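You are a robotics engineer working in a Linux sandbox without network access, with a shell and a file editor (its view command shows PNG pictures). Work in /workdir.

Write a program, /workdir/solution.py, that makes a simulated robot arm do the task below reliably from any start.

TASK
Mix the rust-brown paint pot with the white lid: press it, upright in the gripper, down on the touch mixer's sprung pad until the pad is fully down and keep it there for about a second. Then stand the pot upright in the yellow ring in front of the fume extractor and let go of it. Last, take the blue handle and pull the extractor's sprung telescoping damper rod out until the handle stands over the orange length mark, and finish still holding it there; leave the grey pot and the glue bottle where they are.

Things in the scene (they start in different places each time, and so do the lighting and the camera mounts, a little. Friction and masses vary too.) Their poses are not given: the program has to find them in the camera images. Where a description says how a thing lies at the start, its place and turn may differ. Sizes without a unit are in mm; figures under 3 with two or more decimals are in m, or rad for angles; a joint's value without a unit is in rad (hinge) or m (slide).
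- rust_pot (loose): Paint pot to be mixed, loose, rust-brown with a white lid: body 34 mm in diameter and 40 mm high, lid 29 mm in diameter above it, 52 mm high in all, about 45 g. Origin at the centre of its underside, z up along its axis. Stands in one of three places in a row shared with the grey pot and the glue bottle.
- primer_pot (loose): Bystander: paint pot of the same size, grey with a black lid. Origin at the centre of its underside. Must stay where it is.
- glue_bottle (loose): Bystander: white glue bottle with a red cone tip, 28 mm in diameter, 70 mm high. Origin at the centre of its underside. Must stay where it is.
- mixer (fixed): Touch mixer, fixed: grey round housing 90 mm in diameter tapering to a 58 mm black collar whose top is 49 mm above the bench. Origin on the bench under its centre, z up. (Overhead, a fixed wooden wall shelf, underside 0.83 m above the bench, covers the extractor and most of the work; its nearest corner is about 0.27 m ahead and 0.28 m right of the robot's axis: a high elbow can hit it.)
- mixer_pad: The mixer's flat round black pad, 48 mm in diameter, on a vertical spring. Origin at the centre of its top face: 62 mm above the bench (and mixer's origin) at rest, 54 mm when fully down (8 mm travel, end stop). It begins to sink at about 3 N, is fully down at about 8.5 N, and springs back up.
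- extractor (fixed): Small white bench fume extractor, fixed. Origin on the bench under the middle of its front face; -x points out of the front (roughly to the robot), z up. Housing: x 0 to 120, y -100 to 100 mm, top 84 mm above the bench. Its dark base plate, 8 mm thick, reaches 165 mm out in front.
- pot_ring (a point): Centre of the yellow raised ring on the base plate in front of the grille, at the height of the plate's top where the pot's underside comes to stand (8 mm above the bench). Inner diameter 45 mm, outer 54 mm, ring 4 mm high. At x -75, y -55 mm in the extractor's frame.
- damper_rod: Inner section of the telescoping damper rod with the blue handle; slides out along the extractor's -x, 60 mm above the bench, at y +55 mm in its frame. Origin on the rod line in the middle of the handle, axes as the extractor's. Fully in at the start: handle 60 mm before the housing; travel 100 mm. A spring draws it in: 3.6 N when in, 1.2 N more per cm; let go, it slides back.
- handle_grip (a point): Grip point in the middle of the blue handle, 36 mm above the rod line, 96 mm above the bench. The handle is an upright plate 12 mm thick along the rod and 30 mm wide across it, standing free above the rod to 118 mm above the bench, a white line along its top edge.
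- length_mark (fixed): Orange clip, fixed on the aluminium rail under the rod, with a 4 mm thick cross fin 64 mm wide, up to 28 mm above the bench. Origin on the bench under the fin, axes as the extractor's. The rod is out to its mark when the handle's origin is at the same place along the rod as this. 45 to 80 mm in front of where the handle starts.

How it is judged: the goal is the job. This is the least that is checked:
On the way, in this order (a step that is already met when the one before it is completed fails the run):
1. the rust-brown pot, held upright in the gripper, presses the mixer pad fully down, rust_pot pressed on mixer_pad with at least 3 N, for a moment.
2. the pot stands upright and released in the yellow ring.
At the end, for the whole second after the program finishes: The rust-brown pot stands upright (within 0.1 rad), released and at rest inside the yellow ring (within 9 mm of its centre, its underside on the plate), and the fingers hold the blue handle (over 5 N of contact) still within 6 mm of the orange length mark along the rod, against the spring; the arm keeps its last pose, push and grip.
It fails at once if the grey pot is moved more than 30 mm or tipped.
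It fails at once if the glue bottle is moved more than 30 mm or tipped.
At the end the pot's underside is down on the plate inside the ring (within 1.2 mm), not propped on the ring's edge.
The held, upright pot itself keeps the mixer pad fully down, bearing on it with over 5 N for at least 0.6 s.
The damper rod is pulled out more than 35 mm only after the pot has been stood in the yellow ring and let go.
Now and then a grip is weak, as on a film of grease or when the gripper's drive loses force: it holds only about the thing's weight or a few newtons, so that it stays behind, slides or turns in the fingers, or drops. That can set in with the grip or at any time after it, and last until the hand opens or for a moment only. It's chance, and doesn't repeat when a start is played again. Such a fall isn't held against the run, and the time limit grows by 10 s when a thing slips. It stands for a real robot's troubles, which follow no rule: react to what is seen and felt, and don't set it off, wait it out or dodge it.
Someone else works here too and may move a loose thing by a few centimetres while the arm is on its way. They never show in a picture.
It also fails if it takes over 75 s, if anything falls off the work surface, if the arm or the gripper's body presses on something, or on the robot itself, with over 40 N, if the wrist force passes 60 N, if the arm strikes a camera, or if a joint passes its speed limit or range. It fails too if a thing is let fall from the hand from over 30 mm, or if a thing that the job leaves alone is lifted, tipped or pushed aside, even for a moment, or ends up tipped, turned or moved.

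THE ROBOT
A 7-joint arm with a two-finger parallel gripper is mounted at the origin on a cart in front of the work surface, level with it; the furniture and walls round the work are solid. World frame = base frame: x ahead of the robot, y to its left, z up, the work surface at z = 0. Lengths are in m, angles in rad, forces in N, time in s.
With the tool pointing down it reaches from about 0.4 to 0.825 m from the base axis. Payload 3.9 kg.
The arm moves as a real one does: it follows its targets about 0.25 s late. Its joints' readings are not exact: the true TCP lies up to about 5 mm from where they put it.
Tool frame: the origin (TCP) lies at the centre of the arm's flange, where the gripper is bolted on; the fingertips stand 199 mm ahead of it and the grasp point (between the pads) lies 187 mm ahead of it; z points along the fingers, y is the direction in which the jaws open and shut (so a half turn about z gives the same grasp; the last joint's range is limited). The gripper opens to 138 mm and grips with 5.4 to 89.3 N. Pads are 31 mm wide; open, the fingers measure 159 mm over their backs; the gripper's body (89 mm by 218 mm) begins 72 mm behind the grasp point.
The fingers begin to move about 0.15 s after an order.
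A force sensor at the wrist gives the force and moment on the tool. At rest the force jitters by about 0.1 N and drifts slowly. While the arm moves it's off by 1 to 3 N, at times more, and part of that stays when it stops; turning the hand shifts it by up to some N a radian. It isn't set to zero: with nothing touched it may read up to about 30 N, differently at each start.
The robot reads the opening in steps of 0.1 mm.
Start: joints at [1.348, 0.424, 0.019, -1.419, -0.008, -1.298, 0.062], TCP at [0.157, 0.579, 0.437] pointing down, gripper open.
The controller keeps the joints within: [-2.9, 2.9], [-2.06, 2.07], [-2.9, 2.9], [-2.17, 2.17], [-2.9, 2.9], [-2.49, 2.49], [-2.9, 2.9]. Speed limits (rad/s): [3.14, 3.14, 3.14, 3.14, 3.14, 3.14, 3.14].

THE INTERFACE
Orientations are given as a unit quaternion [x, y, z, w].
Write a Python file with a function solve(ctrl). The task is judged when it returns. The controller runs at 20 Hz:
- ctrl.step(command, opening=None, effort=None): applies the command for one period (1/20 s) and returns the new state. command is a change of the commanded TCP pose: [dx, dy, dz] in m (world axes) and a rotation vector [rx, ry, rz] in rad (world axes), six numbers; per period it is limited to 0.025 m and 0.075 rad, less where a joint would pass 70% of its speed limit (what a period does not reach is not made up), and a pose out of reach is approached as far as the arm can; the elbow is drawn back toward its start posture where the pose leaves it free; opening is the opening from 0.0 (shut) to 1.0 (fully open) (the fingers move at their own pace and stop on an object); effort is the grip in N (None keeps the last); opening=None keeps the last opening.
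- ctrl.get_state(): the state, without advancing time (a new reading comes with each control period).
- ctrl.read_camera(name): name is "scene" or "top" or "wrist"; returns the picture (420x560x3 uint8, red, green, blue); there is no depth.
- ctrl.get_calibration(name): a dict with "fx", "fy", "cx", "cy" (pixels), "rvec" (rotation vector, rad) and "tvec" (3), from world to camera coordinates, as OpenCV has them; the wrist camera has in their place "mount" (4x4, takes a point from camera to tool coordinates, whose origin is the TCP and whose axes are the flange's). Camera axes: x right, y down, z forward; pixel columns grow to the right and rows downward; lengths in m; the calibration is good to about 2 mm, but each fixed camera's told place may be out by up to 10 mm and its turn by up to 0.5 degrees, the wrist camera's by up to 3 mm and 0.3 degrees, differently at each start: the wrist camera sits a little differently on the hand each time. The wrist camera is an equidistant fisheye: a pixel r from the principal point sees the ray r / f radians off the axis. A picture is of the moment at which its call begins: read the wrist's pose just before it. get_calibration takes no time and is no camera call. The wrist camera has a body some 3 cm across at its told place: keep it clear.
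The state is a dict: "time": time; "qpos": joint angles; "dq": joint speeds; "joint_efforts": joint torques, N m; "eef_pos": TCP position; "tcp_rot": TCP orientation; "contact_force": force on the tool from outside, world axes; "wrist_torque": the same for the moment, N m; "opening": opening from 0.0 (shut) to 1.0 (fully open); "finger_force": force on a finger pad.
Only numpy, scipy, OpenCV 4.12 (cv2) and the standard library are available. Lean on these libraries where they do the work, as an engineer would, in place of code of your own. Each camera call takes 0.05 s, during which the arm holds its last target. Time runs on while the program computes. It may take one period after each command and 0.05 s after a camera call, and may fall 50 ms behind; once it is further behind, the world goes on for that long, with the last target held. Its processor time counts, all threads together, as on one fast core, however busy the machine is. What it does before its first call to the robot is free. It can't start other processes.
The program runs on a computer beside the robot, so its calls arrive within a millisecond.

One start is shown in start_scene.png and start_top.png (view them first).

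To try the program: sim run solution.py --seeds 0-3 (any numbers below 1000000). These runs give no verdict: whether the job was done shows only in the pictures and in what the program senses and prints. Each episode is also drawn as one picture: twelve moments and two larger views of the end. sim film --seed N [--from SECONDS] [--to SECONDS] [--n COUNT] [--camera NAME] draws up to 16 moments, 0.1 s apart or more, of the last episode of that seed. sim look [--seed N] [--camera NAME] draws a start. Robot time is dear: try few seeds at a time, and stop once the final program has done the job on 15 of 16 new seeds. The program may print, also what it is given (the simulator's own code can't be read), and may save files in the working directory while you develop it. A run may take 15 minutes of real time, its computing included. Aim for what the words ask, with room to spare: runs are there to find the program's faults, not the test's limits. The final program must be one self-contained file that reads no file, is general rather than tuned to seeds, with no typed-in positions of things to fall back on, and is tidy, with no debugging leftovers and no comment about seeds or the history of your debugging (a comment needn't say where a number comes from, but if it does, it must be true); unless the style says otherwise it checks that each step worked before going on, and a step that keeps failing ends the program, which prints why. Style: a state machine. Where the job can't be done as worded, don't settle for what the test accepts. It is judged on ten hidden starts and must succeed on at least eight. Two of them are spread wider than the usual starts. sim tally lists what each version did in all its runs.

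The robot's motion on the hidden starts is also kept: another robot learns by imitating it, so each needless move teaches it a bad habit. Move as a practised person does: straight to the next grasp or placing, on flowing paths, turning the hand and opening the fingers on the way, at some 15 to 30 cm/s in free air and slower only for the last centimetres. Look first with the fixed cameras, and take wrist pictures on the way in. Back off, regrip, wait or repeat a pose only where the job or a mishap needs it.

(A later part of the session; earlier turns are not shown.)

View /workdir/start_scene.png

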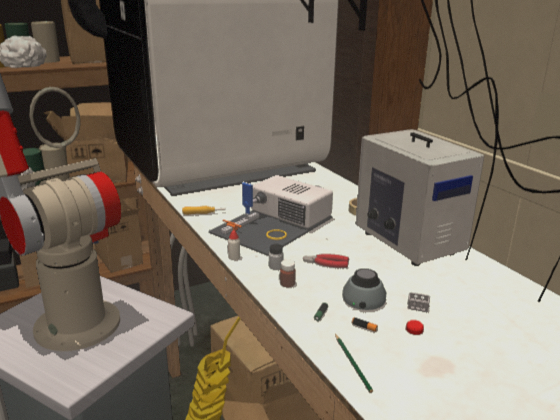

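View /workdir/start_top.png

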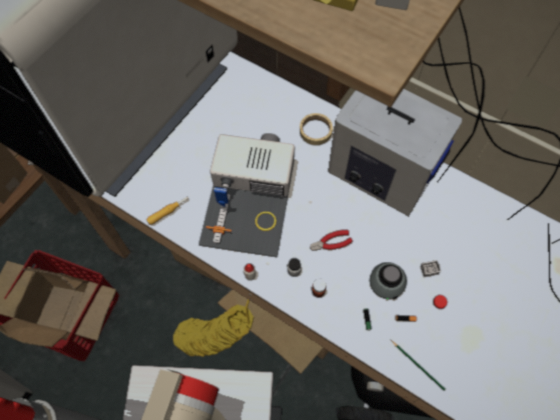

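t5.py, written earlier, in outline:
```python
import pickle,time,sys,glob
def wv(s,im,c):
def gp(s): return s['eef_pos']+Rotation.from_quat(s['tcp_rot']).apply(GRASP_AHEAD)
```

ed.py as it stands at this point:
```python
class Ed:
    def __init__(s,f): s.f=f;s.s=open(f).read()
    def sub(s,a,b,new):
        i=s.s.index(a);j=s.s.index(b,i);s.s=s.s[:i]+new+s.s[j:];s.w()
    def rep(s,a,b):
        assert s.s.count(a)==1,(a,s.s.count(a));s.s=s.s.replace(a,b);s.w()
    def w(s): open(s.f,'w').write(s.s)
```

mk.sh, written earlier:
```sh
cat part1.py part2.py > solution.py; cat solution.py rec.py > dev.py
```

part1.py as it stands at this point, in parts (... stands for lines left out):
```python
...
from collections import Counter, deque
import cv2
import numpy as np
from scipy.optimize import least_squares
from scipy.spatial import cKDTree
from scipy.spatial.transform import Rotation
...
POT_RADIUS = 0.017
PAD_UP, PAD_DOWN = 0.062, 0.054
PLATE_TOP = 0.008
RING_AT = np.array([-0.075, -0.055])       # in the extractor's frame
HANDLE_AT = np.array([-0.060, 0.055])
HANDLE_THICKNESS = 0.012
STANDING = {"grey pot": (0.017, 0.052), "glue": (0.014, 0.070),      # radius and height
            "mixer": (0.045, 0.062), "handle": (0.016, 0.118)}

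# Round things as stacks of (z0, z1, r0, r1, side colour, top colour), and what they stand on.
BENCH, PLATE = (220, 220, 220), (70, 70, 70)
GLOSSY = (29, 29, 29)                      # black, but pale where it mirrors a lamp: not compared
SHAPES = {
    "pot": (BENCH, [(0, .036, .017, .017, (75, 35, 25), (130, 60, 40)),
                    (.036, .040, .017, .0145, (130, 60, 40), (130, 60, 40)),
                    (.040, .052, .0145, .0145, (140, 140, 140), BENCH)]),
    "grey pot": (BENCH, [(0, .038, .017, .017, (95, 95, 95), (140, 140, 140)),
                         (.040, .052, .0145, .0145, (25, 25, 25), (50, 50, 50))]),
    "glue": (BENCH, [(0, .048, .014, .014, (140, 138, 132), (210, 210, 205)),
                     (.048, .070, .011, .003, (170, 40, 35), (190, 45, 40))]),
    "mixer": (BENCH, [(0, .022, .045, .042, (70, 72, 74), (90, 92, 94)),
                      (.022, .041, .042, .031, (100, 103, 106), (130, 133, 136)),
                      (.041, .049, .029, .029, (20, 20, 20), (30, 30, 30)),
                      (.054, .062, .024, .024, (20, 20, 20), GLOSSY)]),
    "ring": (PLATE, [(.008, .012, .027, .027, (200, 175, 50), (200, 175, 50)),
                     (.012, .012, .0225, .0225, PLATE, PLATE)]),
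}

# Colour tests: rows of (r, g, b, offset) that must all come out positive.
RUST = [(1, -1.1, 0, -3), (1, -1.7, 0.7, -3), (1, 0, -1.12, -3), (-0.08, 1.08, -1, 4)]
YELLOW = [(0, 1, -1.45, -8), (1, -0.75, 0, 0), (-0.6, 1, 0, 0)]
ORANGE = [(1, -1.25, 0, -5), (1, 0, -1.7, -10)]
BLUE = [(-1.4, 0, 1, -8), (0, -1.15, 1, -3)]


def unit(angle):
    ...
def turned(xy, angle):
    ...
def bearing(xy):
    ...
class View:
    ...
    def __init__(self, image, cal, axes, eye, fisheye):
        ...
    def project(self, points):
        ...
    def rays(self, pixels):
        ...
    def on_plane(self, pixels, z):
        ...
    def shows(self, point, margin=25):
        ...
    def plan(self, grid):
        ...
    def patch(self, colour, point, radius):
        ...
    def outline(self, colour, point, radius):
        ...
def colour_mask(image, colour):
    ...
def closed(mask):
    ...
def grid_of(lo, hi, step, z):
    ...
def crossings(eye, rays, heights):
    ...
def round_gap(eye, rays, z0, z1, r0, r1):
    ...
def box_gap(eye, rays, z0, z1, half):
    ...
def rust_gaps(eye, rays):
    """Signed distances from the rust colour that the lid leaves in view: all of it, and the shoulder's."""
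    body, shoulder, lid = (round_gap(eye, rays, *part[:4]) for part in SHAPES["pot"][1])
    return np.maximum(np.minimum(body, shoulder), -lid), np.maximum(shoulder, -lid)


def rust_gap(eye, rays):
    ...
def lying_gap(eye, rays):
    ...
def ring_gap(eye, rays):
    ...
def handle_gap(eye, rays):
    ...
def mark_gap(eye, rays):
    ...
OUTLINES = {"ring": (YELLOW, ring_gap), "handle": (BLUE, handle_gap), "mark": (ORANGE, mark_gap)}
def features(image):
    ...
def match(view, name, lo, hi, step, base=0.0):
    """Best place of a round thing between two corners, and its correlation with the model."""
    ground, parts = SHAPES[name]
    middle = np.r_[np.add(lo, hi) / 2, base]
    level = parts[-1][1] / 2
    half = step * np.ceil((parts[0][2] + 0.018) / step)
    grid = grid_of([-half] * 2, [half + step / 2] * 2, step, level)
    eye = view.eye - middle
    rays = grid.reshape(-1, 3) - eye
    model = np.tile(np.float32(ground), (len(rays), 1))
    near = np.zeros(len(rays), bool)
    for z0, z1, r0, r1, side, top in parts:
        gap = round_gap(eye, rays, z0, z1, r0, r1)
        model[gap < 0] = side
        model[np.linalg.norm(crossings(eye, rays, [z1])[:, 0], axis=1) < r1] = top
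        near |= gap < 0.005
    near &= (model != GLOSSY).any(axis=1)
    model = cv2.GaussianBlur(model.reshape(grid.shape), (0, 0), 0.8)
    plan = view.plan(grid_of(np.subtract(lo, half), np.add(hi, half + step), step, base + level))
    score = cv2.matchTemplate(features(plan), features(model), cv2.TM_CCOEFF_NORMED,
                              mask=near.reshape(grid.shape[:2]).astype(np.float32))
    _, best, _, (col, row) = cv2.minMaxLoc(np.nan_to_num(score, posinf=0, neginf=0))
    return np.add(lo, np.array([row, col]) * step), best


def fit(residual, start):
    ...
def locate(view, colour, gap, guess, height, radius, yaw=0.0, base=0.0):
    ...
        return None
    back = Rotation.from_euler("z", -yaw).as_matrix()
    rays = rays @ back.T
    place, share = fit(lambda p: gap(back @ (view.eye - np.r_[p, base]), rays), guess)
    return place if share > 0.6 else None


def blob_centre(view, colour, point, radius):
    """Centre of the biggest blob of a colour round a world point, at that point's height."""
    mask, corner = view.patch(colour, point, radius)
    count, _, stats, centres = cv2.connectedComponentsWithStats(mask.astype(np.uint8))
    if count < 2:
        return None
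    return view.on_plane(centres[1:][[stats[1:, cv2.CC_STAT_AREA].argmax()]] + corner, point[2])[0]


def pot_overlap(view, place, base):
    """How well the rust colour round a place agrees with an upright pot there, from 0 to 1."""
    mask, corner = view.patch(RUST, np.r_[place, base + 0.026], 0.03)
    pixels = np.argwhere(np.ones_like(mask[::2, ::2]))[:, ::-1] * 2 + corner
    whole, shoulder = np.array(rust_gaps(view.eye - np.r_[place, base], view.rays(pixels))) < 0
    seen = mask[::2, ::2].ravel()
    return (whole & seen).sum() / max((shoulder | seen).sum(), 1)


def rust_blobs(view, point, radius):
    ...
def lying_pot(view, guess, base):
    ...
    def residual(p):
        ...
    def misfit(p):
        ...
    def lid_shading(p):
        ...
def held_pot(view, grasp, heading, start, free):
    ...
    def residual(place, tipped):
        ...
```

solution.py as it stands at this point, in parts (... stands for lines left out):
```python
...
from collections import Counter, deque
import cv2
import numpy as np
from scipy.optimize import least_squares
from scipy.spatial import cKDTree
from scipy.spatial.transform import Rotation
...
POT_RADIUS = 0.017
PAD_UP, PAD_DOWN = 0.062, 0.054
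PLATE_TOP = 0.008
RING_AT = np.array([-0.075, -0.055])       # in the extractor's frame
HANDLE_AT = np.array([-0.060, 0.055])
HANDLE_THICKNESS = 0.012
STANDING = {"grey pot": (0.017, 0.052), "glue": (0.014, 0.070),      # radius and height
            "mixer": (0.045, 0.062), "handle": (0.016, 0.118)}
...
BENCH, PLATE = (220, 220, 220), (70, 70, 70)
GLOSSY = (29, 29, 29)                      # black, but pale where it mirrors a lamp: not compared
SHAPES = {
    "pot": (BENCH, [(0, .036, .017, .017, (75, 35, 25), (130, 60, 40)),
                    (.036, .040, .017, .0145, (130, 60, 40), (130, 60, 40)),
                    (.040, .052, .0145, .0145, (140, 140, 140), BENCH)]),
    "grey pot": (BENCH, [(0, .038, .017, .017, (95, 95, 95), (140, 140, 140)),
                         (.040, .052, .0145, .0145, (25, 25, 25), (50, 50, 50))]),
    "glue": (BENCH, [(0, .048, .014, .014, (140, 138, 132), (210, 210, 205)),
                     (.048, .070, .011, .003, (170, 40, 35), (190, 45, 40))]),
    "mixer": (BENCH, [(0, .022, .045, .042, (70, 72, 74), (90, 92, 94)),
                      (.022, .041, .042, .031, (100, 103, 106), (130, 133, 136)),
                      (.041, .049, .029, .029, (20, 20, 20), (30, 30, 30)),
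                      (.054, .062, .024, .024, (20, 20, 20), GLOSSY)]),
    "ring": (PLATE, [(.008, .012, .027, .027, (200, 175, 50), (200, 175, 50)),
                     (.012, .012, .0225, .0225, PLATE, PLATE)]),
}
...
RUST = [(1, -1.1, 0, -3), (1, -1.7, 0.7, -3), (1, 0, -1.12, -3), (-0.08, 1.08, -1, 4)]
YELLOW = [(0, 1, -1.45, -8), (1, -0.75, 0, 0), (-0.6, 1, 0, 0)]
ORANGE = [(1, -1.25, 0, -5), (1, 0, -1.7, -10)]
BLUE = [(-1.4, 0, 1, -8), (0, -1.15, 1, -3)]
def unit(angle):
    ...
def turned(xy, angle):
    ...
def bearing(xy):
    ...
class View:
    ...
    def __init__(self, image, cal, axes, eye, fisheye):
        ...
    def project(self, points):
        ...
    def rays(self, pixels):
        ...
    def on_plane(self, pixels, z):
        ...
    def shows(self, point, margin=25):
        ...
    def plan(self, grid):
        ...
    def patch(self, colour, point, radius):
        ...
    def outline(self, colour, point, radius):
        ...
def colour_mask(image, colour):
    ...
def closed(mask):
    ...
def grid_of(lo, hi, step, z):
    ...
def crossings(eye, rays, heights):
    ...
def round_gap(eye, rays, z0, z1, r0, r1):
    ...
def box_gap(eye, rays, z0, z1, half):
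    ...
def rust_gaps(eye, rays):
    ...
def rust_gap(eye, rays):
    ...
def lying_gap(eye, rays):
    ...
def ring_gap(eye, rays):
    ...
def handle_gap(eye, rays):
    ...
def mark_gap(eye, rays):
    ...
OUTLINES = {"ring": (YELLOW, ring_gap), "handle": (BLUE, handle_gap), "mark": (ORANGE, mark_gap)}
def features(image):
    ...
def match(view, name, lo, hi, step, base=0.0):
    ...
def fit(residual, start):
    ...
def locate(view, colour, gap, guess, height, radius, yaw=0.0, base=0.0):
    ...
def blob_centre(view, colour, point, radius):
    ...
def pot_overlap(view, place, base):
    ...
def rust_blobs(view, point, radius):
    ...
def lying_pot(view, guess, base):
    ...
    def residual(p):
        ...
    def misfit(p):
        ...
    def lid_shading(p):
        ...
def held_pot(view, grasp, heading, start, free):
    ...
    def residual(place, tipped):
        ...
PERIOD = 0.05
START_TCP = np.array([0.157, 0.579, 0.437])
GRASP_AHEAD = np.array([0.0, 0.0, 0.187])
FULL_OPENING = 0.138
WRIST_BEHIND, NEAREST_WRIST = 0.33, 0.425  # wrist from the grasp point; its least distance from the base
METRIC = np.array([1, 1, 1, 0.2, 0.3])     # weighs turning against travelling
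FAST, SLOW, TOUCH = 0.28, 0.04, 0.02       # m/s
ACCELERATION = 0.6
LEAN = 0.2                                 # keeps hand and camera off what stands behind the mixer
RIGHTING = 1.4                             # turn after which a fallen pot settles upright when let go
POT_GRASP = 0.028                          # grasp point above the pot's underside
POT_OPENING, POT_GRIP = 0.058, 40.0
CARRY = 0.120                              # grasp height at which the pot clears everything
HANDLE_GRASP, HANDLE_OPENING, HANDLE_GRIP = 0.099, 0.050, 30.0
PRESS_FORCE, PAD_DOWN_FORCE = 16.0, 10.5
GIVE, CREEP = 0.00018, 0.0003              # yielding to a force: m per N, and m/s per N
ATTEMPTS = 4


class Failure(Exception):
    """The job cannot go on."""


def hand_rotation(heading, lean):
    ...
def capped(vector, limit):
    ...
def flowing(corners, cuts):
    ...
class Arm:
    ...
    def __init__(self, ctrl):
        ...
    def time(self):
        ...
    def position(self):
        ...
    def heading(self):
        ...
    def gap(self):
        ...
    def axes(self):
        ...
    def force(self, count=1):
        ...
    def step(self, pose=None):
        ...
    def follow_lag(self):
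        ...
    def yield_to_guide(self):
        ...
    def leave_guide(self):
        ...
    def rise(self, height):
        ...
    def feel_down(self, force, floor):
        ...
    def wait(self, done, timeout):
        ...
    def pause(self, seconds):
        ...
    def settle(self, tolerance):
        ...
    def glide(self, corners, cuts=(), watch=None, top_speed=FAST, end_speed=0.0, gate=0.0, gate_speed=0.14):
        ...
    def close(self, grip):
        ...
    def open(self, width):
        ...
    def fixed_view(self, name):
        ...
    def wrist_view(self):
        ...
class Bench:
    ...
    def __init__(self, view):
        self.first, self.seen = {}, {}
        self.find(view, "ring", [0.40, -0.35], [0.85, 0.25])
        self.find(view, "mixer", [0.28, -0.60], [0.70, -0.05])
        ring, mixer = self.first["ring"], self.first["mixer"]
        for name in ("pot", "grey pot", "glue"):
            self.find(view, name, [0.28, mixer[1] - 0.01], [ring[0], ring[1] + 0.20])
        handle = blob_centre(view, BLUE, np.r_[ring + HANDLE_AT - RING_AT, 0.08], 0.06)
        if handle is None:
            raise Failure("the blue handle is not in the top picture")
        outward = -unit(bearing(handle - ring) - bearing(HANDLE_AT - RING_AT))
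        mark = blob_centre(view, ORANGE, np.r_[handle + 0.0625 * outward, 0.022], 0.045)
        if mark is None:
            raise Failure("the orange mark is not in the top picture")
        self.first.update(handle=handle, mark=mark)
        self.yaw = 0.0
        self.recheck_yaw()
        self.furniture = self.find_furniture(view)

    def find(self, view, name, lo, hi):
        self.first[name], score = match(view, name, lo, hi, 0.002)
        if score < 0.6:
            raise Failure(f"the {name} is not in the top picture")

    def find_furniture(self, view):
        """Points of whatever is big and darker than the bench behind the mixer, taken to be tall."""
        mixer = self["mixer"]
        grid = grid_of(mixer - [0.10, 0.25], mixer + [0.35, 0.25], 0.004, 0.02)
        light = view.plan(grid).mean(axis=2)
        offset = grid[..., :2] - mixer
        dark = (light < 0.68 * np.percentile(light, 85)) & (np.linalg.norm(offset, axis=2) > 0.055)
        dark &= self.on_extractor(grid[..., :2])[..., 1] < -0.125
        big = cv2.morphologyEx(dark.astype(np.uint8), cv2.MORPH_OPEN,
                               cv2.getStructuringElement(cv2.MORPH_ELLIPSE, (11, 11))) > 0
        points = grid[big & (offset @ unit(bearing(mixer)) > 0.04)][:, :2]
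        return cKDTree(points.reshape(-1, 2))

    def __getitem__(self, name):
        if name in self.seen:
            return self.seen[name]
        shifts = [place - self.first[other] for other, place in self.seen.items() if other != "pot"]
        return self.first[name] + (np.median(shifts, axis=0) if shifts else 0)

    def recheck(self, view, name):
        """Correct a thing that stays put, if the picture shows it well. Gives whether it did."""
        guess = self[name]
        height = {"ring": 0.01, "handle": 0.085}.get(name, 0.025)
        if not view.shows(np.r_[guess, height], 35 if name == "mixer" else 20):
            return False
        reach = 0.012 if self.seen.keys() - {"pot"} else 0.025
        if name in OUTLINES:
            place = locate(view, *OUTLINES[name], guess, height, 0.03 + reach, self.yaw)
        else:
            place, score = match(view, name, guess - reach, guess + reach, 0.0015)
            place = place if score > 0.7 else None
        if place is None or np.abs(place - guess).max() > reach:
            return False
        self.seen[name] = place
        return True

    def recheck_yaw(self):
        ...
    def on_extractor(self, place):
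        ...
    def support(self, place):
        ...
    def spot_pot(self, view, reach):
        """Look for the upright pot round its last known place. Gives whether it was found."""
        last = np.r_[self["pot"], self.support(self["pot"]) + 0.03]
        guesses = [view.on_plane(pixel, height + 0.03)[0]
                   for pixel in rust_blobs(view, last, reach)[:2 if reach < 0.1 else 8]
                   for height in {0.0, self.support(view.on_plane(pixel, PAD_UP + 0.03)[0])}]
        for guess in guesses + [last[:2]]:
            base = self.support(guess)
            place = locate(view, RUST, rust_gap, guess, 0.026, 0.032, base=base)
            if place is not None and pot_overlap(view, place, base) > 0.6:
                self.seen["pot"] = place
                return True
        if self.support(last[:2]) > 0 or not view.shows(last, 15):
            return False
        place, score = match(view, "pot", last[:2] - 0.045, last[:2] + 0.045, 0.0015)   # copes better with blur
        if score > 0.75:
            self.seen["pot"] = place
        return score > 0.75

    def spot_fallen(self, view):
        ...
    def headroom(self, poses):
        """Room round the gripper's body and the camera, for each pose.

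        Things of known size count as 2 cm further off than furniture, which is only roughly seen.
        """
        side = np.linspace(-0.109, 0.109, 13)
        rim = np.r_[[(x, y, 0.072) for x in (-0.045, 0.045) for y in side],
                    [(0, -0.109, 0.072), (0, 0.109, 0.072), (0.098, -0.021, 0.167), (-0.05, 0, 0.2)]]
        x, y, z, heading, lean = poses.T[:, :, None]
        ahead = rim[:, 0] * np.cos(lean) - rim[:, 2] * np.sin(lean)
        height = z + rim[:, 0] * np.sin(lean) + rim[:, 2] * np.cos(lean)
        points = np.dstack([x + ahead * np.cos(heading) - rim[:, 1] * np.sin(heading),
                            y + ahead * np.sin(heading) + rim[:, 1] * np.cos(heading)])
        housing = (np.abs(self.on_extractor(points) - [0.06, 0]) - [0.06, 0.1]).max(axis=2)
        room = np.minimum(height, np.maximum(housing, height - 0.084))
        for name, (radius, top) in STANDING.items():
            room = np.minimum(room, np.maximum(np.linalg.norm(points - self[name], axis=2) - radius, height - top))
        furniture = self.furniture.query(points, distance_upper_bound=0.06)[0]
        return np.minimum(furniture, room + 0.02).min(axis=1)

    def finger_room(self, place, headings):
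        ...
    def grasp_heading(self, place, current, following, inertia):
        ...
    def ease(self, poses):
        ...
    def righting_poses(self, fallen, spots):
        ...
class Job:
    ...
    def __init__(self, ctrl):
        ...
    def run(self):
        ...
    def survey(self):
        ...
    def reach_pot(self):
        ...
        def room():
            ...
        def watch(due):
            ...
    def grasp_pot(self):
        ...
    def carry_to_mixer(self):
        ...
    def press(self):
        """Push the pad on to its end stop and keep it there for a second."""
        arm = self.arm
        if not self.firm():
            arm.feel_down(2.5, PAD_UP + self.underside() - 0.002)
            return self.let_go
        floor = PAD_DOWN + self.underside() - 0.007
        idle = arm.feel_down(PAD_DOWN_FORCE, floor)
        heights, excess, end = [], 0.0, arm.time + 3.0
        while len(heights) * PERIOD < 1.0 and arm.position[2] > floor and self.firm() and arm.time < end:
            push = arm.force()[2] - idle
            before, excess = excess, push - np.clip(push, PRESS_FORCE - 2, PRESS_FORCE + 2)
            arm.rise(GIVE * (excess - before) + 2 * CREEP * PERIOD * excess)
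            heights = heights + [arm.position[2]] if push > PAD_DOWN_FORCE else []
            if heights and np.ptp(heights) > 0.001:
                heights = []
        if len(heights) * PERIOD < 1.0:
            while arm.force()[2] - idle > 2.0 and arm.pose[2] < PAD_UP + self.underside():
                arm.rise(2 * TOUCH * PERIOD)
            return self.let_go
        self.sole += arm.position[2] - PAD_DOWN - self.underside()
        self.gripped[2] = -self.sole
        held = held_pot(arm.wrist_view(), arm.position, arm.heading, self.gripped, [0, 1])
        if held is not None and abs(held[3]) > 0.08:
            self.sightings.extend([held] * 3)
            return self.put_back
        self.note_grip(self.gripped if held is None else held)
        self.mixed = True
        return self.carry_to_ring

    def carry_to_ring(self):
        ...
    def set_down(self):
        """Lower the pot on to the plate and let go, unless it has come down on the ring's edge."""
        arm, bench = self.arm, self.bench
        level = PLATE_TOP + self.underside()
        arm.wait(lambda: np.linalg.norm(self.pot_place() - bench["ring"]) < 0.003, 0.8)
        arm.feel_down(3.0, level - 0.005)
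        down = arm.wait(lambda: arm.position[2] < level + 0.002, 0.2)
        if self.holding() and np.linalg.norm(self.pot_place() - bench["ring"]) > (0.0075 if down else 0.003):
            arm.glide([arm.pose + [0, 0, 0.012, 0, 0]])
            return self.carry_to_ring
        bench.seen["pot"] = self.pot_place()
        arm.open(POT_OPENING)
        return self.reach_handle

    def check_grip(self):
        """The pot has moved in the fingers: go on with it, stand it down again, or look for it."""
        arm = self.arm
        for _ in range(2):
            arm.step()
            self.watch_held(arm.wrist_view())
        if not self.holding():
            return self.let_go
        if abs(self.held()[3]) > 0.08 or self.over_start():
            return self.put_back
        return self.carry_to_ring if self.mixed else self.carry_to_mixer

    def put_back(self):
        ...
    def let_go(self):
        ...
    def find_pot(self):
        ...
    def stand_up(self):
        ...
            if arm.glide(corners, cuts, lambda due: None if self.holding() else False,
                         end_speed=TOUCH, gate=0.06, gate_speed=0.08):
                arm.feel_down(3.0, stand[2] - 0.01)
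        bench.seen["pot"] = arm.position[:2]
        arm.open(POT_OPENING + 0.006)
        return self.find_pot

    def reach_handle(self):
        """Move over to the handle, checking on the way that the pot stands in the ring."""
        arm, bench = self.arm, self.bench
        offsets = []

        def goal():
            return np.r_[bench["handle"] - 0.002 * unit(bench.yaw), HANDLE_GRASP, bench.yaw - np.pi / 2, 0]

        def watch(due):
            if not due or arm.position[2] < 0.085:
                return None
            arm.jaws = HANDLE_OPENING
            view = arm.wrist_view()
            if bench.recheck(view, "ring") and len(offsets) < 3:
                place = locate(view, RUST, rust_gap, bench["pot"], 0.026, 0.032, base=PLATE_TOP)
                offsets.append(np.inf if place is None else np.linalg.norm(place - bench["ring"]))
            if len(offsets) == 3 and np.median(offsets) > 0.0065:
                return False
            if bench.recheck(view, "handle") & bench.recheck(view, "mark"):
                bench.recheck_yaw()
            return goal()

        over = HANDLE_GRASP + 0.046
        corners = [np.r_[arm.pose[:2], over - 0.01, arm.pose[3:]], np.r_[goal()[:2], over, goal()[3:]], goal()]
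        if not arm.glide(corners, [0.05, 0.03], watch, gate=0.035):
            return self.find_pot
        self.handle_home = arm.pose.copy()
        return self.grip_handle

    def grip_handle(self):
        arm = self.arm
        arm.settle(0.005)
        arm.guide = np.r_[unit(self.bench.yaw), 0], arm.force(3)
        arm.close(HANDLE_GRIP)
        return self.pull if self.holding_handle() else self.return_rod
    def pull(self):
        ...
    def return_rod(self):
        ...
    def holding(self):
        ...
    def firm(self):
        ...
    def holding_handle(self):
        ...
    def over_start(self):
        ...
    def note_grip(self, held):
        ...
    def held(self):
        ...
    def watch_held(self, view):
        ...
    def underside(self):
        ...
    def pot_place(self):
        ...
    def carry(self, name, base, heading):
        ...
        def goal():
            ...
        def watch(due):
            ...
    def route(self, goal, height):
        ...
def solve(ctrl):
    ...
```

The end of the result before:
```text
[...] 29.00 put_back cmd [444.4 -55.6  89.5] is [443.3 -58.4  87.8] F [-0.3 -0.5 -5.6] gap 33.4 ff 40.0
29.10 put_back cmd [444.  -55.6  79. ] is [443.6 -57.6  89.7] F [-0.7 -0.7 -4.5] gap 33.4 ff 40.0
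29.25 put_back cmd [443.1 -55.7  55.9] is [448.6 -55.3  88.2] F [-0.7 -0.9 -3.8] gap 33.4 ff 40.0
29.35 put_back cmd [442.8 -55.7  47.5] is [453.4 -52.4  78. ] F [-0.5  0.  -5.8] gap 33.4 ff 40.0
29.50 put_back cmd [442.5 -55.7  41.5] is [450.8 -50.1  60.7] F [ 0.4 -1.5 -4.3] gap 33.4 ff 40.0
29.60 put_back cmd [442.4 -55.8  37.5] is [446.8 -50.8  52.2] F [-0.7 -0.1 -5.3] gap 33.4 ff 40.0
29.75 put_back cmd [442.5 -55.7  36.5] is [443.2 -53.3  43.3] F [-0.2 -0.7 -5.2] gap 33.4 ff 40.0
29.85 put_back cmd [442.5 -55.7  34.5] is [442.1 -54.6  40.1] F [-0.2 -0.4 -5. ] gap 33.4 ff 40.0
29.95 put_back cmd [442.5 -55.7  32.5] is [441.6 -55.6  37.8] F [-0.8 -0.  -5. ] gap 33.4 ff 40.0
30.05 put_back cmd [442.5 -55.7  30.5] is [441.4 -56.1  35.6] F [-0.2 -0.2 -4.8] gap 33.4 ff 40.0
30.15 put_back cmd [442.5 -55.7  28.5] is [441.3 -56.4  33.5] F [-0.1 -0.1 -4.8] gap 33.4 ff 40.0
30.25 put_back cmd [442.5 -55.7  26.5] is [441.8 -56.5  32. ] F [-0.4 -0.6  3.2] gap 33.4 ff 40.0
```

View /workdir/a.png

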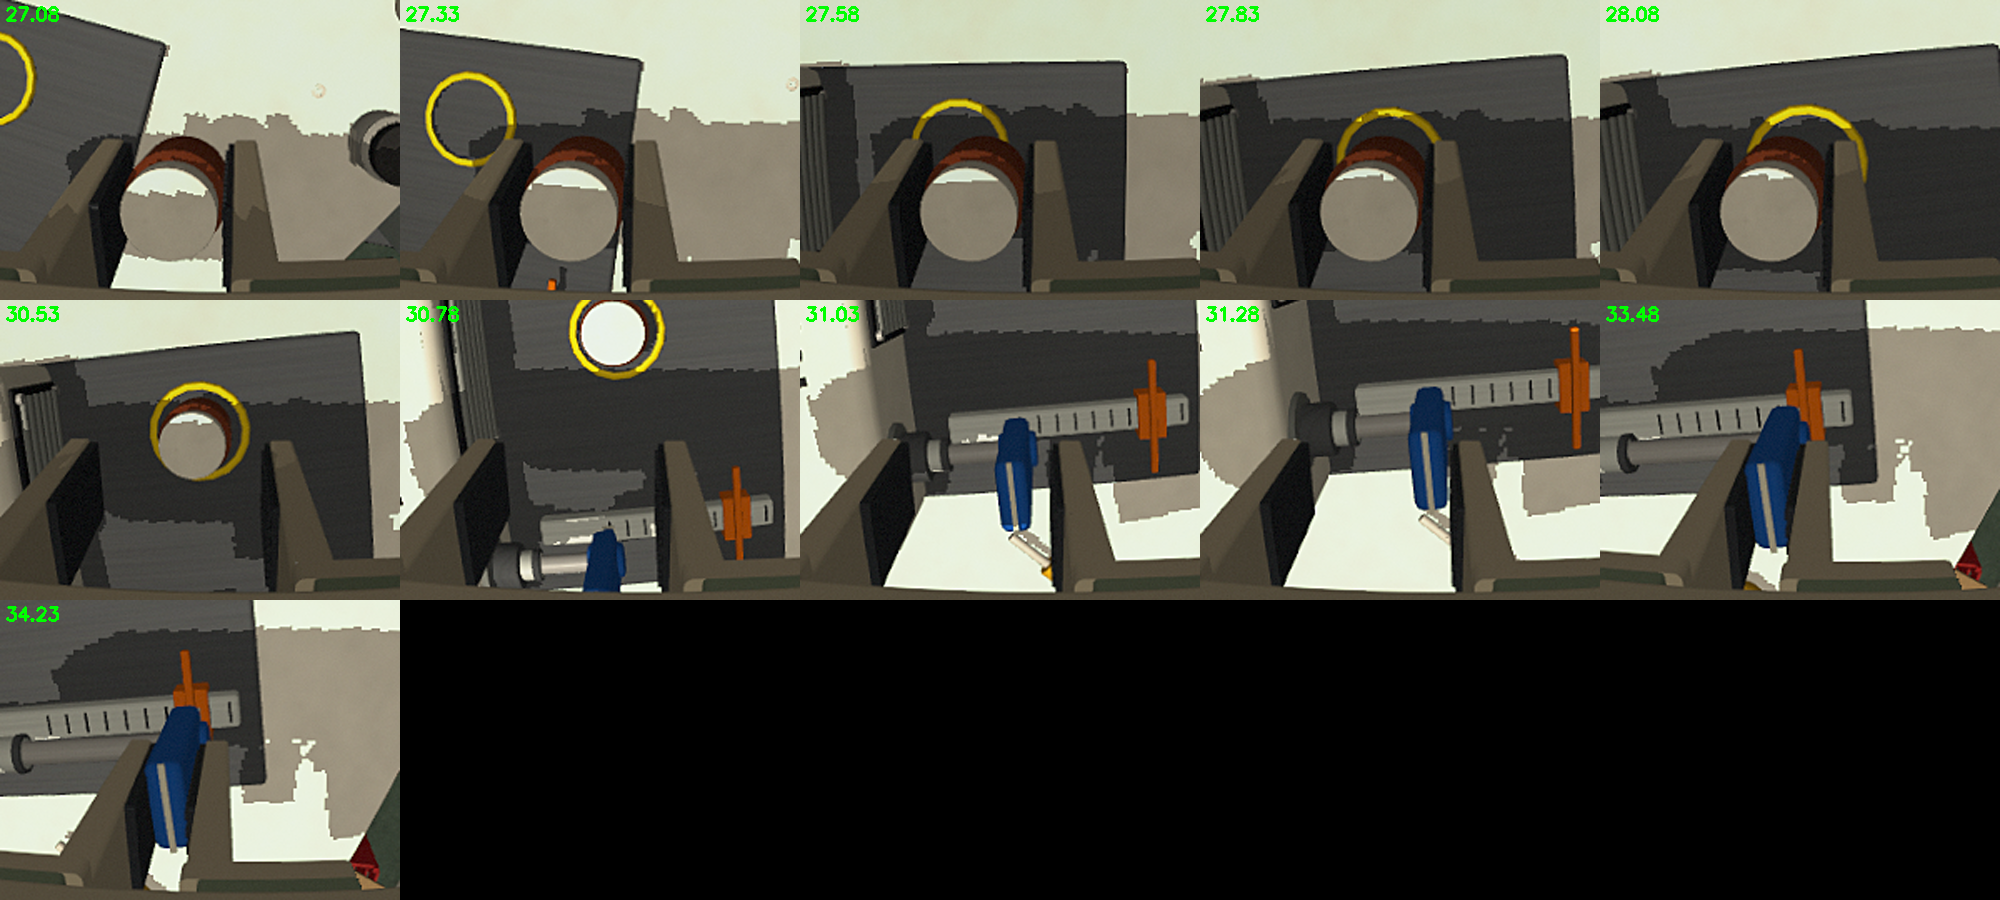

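```bash
cd /workdir; cat > t14.py <<'E'
from t5 import *
def top(f):
    D=pickle.load(open(f,'rb'))
    if 'top_c' in D: c,im=D['top_c'],D['top']
    else: c,im=D['c']['top'],D['I'][0][2]
    A=Rotation.from_rotvec(c['rvec']).as_matrix().T;return View(im,c,A,-A@c['tvec'],False)
if __name__=='__main__':
  A=[]
  for f in ['d/s40310.pkl','d/s88532.pkl','d/s02518.pkl','d/p6.pkl','d/p4.pkl','d/s46561.pkl']:
    v=top(f);b=Bench(v);u=np.round(v.project(np.r_[(b['ring']+b['handle'])/2,.03]))+.5;c=cv2.getRectSubPix(v.image,(100,100),tuple(u))
    A.append(np.vstack([c,np.dstack([colour_mask(c,k)*255 for k in(ORANGE,YELLOW,BLUE)]).astype('u1')]));print(f,b.yaw,b.on_extractor(b['handle'])*1e3,b.on_extractor(b['mark'])*1e3)
  cv2.imwrite('a.png',cv2.resize(np.hstack(A),None,fx=3.3,fy=3.3,interpolation=cv2.INTER_NEAREST)[...,::-1])
E
python3 t14.py
```

View /workdir/a.png

View /workdir/pics/part_0_16.png

```text
d/s40310.pkl -0.12829858121628931 [-53.3  62.2] [-139.    49.7]
d/s88532.pkl -0.19736445139760278 [-57.8  57.1] [-122.2   52. ]
d/s02518.pkl 0.0949656574304875 [-59.   55.7] [-115.9   53.1]
d/p6.pkl -0.07090620387717288 [-59.1  58.2] [-108.5   55.1]
d/p4.pkl -0.1652497193292783 [-59.2  56.3] [-119.4   54.2]
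d/s46561.pkl -0.06672327381320772 [-58.8  57.4] [-119.6   54.1]
```

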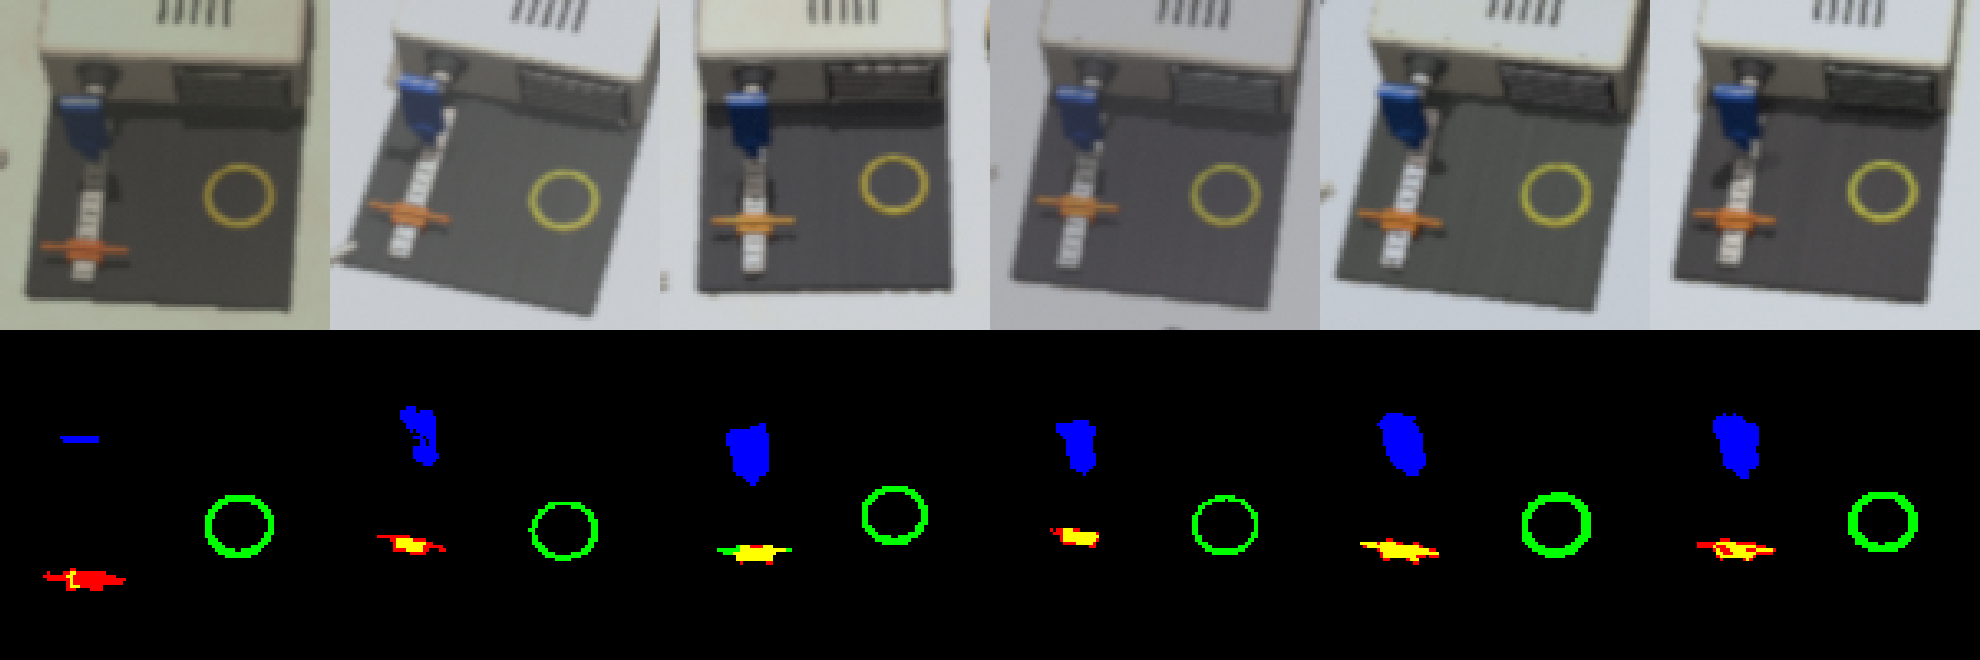

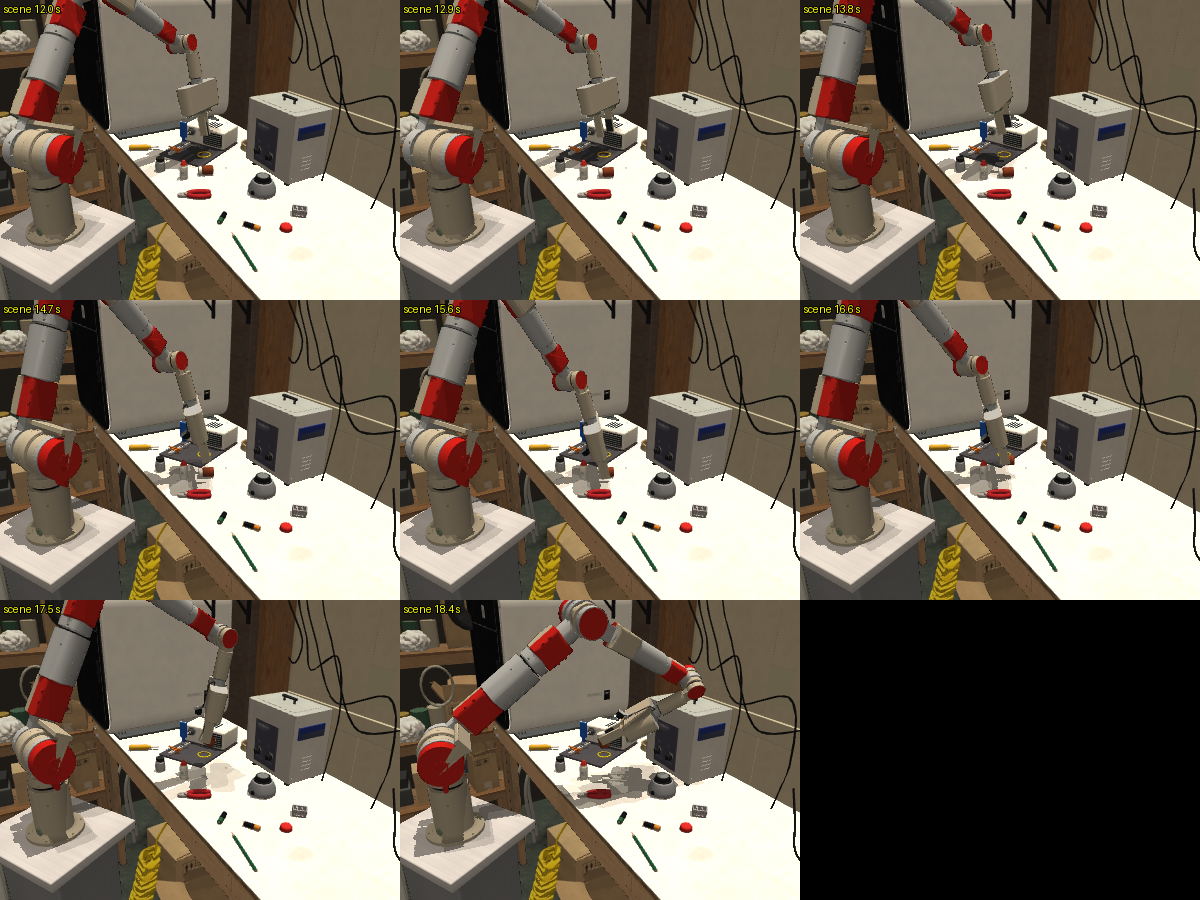

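```bash
cd /workdir; python3 - <<'E'
from ed import Ed
e=Ed('part1.py')
e.sub("def blob_centre","def pot_overlap","")
e.rep('''    ground, parts = SHAPES[name]
''','''    ground, parts = PLATE if name == "ring" or base > 0 else BENCH, SHAPES[name]
''')
e.sub("SHAPES = {","# Colour tests",'''SHAPES = {
    "pot": [(0, .036, .017, .017, (75, 35, 25), (130, 60, 40)),
            (.036, .040, .017, .0145, (130, 60, 40), (130, 60, 40)),
            (.040, .052, .0145, .0145, (140, 140, 140), BENCH)],
    "grey pot": [(0, .038, .017, .017, (95, 95, 95), (140, 140, 140)),
                 (.040, .052, .0145, .0145, (25, 25, 25), (50, 50, 50))],
    "glue": [(0, .048, .014, .014, (140, 138, 132), (210, 210, 205)),
             (.048, .070, .011, .003, (170, 40, 35), (190, 45, 40))],
    "mixer": [(0, .022, .045, .042, (70, 72, 74), (90, 92, 94)),
              (.022, .041, .042, .031, (100, 103, 106), (130, 133, 136)),
              (.041, .049, .029, .029, (20, 20, 20), (30, 30, 30)),
              (.054, .062, .024, .024, (20, 20, 20), GLOSSY)],
    "ring": [(.008, .012, .027, .027, (200, 175, 50), (200, 175, 50)),
             (.012, .012, .0225, .0225, PLATE, PLATE)],
}

''')
e.rep(", and what they stand on.",".")
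e.rep('SHAPES["pot"][1])','SHAPES["pot"])')
e=Ed('part2.py')
e.sub("        handle = blob_centre","        self.furniture =",'''        self.yaw = self.find_rod(view, ring)
''')
e.sub("    def find_furniture","    def __getitem__",'''    def find_rod(self, view, ring):
        """Turn the extractor about its ring until handle and mark lie on their colours. Gives the turn."""
        face = [(-0.006, y, z) for y in np.linspace(-0.014, 0.014, 7) for z in np.linspace(0.052, 0.116, 9)]
        fin = [(0, y, 0.026) for y in np.linspace(-0.031, 0.031, 21)]
        yaws, pulls = np.arange(-0.7, 0.7, 0.007), np.arange(0.035, 0.095, 0.001)

        def colour(points, weights):
            placed = [np.c_[ring + turned(points[:, :2] + HANDLE_AT - RING_AT, yaw), points[:, 2]] for yaw in yaws]
            return view.plan(np.array(placed)) @ np.float32(weights)

        blue = colour(np.array(face), [-0.5, -0.5, 1]).mean(axis=1)
        fins = np.array(fin) - pulls[:, None, None] * [1, 0, 0]
        orange = colour(fins.reshape(-1, 3), [1, -0.5, -0.5]).reshape(len(yaws), len(pulls), -1).mean(axis=2)
        if np.ptp(blue) < 8 or np.ptp(orange) < 15:
            raise Failure("the handle or its mark is not in the top picture")
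        row, col = np.unravel_index((blue[:, None] / np.ptp(blue) + orange / np.ptp(orange)).argmax(), orange.shape)
        self.first["handle"] = ring + turned(HANDLE_AT - RING_AT, yaws[row])
        self.first["mark"] = self.first["handle"] - pulls[col] * unit(yaws[row])
        return yaws[row]

    def find_furniture(self, view):
        """Points of whatever else is big and darker than the bench at the back of the work."""
        grid = grid_of([0.3, -0.7], [0.95, 0.45], 0.005, 0.02)
        light, places = view.plan(grid).mean(axis=2), grid[..., :2]
        dark = light < 0.68 * np.percentile(light, 85)
        dark &= np.linalg.norm(places - self["mixer"], axis=2) > 0.055
        dark &= (np.abs(self.on_extractor(places)) > [0.2, 0.135]).any(axis=2)
        big = cv2.morphologyEx(dark.astype(np.uint8), cv2.MORPH_OPEN,
                               cv2.getStructuringElement(cv2.MORPH_ELLIPSE, (9, 9))) > 0
        return cKDTree(places[big & (np.linalg.norm(places, axis=2) > 0.6)])

''')
e.rep("reach = 0.012 if","reach = 0.015 if")
e.rep('''        if self.support(last[:2]) > 0 or not view.shows(last, 15):
            return False
        place, score = match(view, "pot", last[:2] - 0.045, last[:2] + 0.045, 0.0015)   # copes better with blur
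''','''        base, reach = self.support(last[:2]), min(reach, 0.045)
        if base == PAD_UP or not view.shows(last, 15):
            return False
        place, score = match(view, "pot", last[:2] - reach, last[:2] + reach, 0.0015, base)   # copes with blur
''')
e.rep("Room round the gripper's body and the camera, for","Room round the gripper's body, the camera and the wrist, for")
e.rep('''                    [(0, -0.109, 0.072), (0, 0.109, 0.072), (0.098, -0.021, 0.167), (-0.05, 0, 0.2)]]''','''                    [(0, -0.109, 0.072), (0, 0.109, 0.072), (0.098, -0.021, 0.167), (0, 0, 0.39)],
                    [(x, y, 0.16) for x in (-0.045, 0.045) for y in (-0.109, 0, 0.109)],
                    [(x, y, z) for x in (-0.05, 0.05) for y, z in ((0, 0.25), (-0.08, 0.35), (0.08, 0.35))]]''')
e.rep("        furniture = self.furniture.query(points, distance_upper_bound=0.06)[0]","        furniture = np.maximum(self.furniture.query(points, distance_upper_bound=0.06)[0], height - FURNITURE_TOP)")
e.rep("ATTEMPTS = 4","FURNITURE_TOP = 0.28                       # what stands at the back is taken to be this high\nATTEMPTS = 6")
e.rep("PRESS_FORCE, PAD_DOWN_FORCE = 16.0","PRESS_FORCE, PAD_DOWN_FORCE = 15.0")
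e.rep("PRESS_FORCE - 2, PRESS_FORCE + 2","PRESS_FORCE - 1, PRESS_FORCE + 1")
e.rep('''        if not self.holding():
            return self.let_go
        if abs(self.held()[3]) > 0.08 or self.over_start():
''','''        lifted = arm.pose[2] - self.underside() - self.bench.support(self.taken_from)
        if not self.holding() or (self.over_start() and not self.firm() and lifted < 0.005):
            return self.let_go
        slipping = not self.firm() or self.underside() > self.sole
        if abs(self.held()[3]) > 0.08 or (self.over_start() and slipping):
''')
e.sub('''            if bench.recheck(view, "ring") and len''','''            if bench.recheck(view, "handle")''','''            if bench.recheck(view, "ring") and len(offsets) < 3 and bench.spot_pot(view, 0.03):
                offsets.append(np.linalg.norm(bench["pot"] - bench["ring"]))
''')
e.rep('''        if not arm.glide(corners, [0.05, 0.03], watch, gate=0.035):
            return self.find_pot
''','''        arm.glide(corners, [0.05, 0.03], watch, gate=0.035)
        if not offsets or np.median(offsets) > 0.007:
            arm.glide([np.r_[arm.pose[:2], over, arm.pose[3:]]])
            return self.find_pot
''')
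E
sh mk.sh; cat > t15.py <<'E'
from t14 import *
A=[]
for f in sorted(glob.glob('d/[ps]*.pkl')):
    v=top(f);t=time.process_time();b=Bench(v);t=time.process_time()-t;m=b['mixer'];D=pickle.load(open(f,'rb'));tr=''
    if 'S' in D and D['S'][-1][4]=='pull':
        x=D['S'][-1];h=[y for y in D['S'] if y[4]=='grip_handle'][-1];tr=f'true yaw {x[3][3]+np.pi/2:.3f} pull {np.linalg.norm(gp(x[0])-gp(h[0]))*1e3+2:.0f}'
    print(f,f'{t:.2f} yaw {b.yaw:.3f} pull {np.linalg.norm(b["mark"]-b["handle"])*1e3:.0f}',tr,round(b.furniture.query(m)[0]*1e3),*[(b.headroom(np.array([[*m,.082,bearing(m)+d,L] for d in(-.2,-.1,0,.1,.2)]))*1e3).round() for L in(.2,.27)])
    G=grid_of([.3,-.7],[.95,.45],.005,.02);im=v.plan(G);p=((b.furniture.data-[.3,-.7])/.005).round().astype(int);im[p[:,0],p[:,1],0]=255;A.append(im[::-1,::-1])
cv2.imwrite('a.png',np.vstack([np.hstack(A[i:i+7]) for i in range(0,28,7)])[...,::-1])
E
OMP_NUM_THREADS=1 python3 t15.py
cat > t16.py <<'E'
from t14 import *
for f in sorted(glob.glob('d/s*.pkl')):
    D=pickle.load(open(f,'rb'))
    if 'v' not in D: continue
    a,b=span(D,'reach_handle');ring=D['v'][3];o=[]
    for n,s,im in D['I']:
        if a<s['time']<b:
            v=wv(s,im,D['c']['wrist']);p,sc=match(v,'pot',ring-.03,ring+.03,.0015,.008);q=locate(v,RUST,rust_gap,ring,.026,.032,base=.008);o.append(f'{(p-ring)*1e3}{sc:.2f}'+('-' if q is None else f'/{pot_overlap(v,q,.008):.2f}'))
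    print(*o)
E
python3 t16.py
```

View /workdir/a.png

```text
d/p0.pkl 0.28 yaw -0.210 pull 55  100 [34. 45. 45. 40. 38.] [40. 50. 56. 53. 51.]
d/p1.pkl 0.26 yaw 0.126 pull 71  129 [57. 98. 94. 94. 96.] [97. 95. 92. 92. 95.]
d/p10.pkl 0.26 yaw 0.056 pull 59  84 [16. 25. 32. 27. 24.] [21. 30. 40. 39. 37.]
d/p11.pkl 0.26 yaw -0.203 pull 78  107 [43. 53. 50. 47. 45.] [48. 58. 97. 60. 58.]
d/p12.pkl 0.24 yaw -0.161 pull 71  130 [102. 102. 102. 102. 102.] [97. 97. 97. 97. 97.]
d/p13.pkl 0.24 yaw 0.112 pull 60  129 [102. 102. 102. 102. 102.] [97. 97. 97. 97. 97.]
d/p14.pkl 0.24 yaw -0.119 pull 81  188 [94. 94. 94. 94. 94.] [89. 89. 89. 89. 89.]
d/p15.pkl 0.24 yaw -0.217 pull 64  108 [40. 50. 54. 50. 47.] [46. 55. 97. 97. 59.]
d/p2.pkl 0.24 yaw 0.000 pull 79  127 [94. 94. 94. 94. 94.] [89. 89. 89. 89. 89.]
d/p3.pkl 0.26 yaw -0.182 pull 62  128 [ 56. 102.  94.  94.  94.] [97. 97. 89. 89. 89.]
d/p4.pkl 0.24 yaw -0.189 pull 62  179 [102. 102. 102. 102. 102.] [97. 97. 97. 97. 97.]
d/p5.pkl 0.24 yaw -0.126 pull 83  113 [ 41.  50.  60. 102.  57.] [46. 55. 97. 97. 97.]
d/p6.pkl 0.23 yaw -0.084 pull 49  142 [102. 102. 102. 102. 102.] [97. 97. 97. 97. 97.]
d/p7.pkl 0.26 yaw -0.133 pull 73  103 [39. 49. 46. 43. 40.] [45. 55. 59. 56. 53.]
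d/p8.pkl 0.27 yaw 0.063 pull 53  80 [ 4. 11. 21. 30. 41.] [ 9. 16. 26. 36. 46.]
d/p9.pkl 0.26 yaw -0.161 pull 65  94 [27. 36. 36. 32. 29.] [33. 41. 48. 45. 42.]
d/s02518.pkl 0.27 yaw 0.056 pull 59 true yaw 0.102 pull 58 84 [16. 25. 32. 27. 24.] [21. 30. 40. 39. 37.]
d/s02720.pkl 0.27 yaw 0.056 pull 54 true yaw 0.103 pull 52 80 [ 4. 11. 21. 30. 41.] [ 9. 16. 26. 36. 46.]
d/s20851.pkl 0.25 yaw -0.112 pull 80 true yaw -0.085 pull 80 188 [94. 94. 94. 94. 94.] [89. 89. 89. 89. 89.]
d/s26752.pkl 0.26 yaw -0.189 pull 62 true yaw -0.145 pull 61 179 [102. 102. 102. 102. 102.] [97. 97. 97. 97. 97.]
d/s27634.pkl 0.26 yaw -0.168 pull 72 true yaw -0.114 pull 70 130 [102. 102. 102. 102. 102.] [97. 97. 97. 97. 97.]
d/s33131.pkl 0.27 yaw -0.161 pull 65 true yaw -0.119 pull 64 94 [27. 36. 36. 32. 29.] [33. 41. 48. 45. 42.]
d/s40310.pkl 0.23 yaw -0.091 pull 75 true yaw -0.128 pull 76 168 [102. 102.  95.  94.  94.] [97. 97. 91. 89. 89.]
d/s46561.pkl 0.25 yaw -0.091 pull 62  85 [15. 25. 35. 30. 26.] [21. 31. 42. 42. 39.]
d/s48264.pkl 0.26 yaw -0.203 pull 78 true yaw -0.173 pull 77 107 [43. 53. 50. 47. 45.] [48. 58. 97. 60. 58.]
d/s88532.pkl 0.26 yaw -0.217 pull 64 true yaw -0.164 pull 62 108 [40. 50. 54. 50. 47.] [46. 55. 97. 97. 59.]
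d/s96713.pkl 0.26 yaw 0.126 pull 71 true yaw 0.166 pull 70 129 [57. 98. 94. 94. 96.] [97. 95. 92. 92. 95.]
d/s98496.pkl 0.25 yaw 0.112 pull 60 true yaw 0.134 pull 60 129 [102. 102. 102. 102. 102.] [97. 97. 97. 97. 97.]
[0.  1.5]0.78/0.93 [0.  1.5]0.66/0.65 [0. 0.]0.70/0.77 [ 0.  -1.5]0.69/0.83
[3.  1.5]0.75/0.81 [3.  1.5]0.66/0.74 [3. 0.]0.64/0.77 [1.5 0. ]0.70/0.86
[-1.5  0. ]0.67/0.89 [-3.  -1.5]0.72/0.70 [-3.  -1.5]0.83/0.85 [-3.  -1.5]0.84/0.88
[-1.5  0. ]0.78/0.93 [-1.5  1.5]0.62/0.87 [0. 0.]0.62/0.92 [0. 0.]0.65/0.88 [0. 0.]0.65/0.91
[1.5 1.5]0.79/0.95 [1.5 1.5]0.59/0.82 [1.5 0. ]0.62/0.75 [1.5 0. ]0.64/0.84
[ 1.5 -0. ]0.76/0.94 [ 1.5 -0. ]0.62/0.83 [ 1.5 -1.5]0.68/0.91 [ 1.5 -1.5]0.74/0.91
[1.5 0. ]0.74/0.93 [0. 0.]0.63/0.73 [ 0.  -1.5]0.72/0.74 [ 0.  -1.5]0.82/0.88
[0.  1.5]0.74/0.90 [1.5 6. ]0.37/0.55 [0.  1.5]0.47/0.70 [-1.5  0. ]0.45/0.75
[6.  7.5]0.87/0.86 [6. 9.]0.77/0.30 [6. 9.]0.69/0.35 [4.5 6. ]0.63/0.80 [6.  4.5]0.65/0.89
[3.  1.5]0.78/0.96 [4.5 0. ]0.68/0.83 [4.5 0. ]0.68/0.90 [4.5 0. ]0.74/0.86
[0. 0.]0.84/0.91 [1.5 0. ]0.74/0.76 [1.5 0. ]0.75/0.85 [1.5 0. ]0.80/0.87
```

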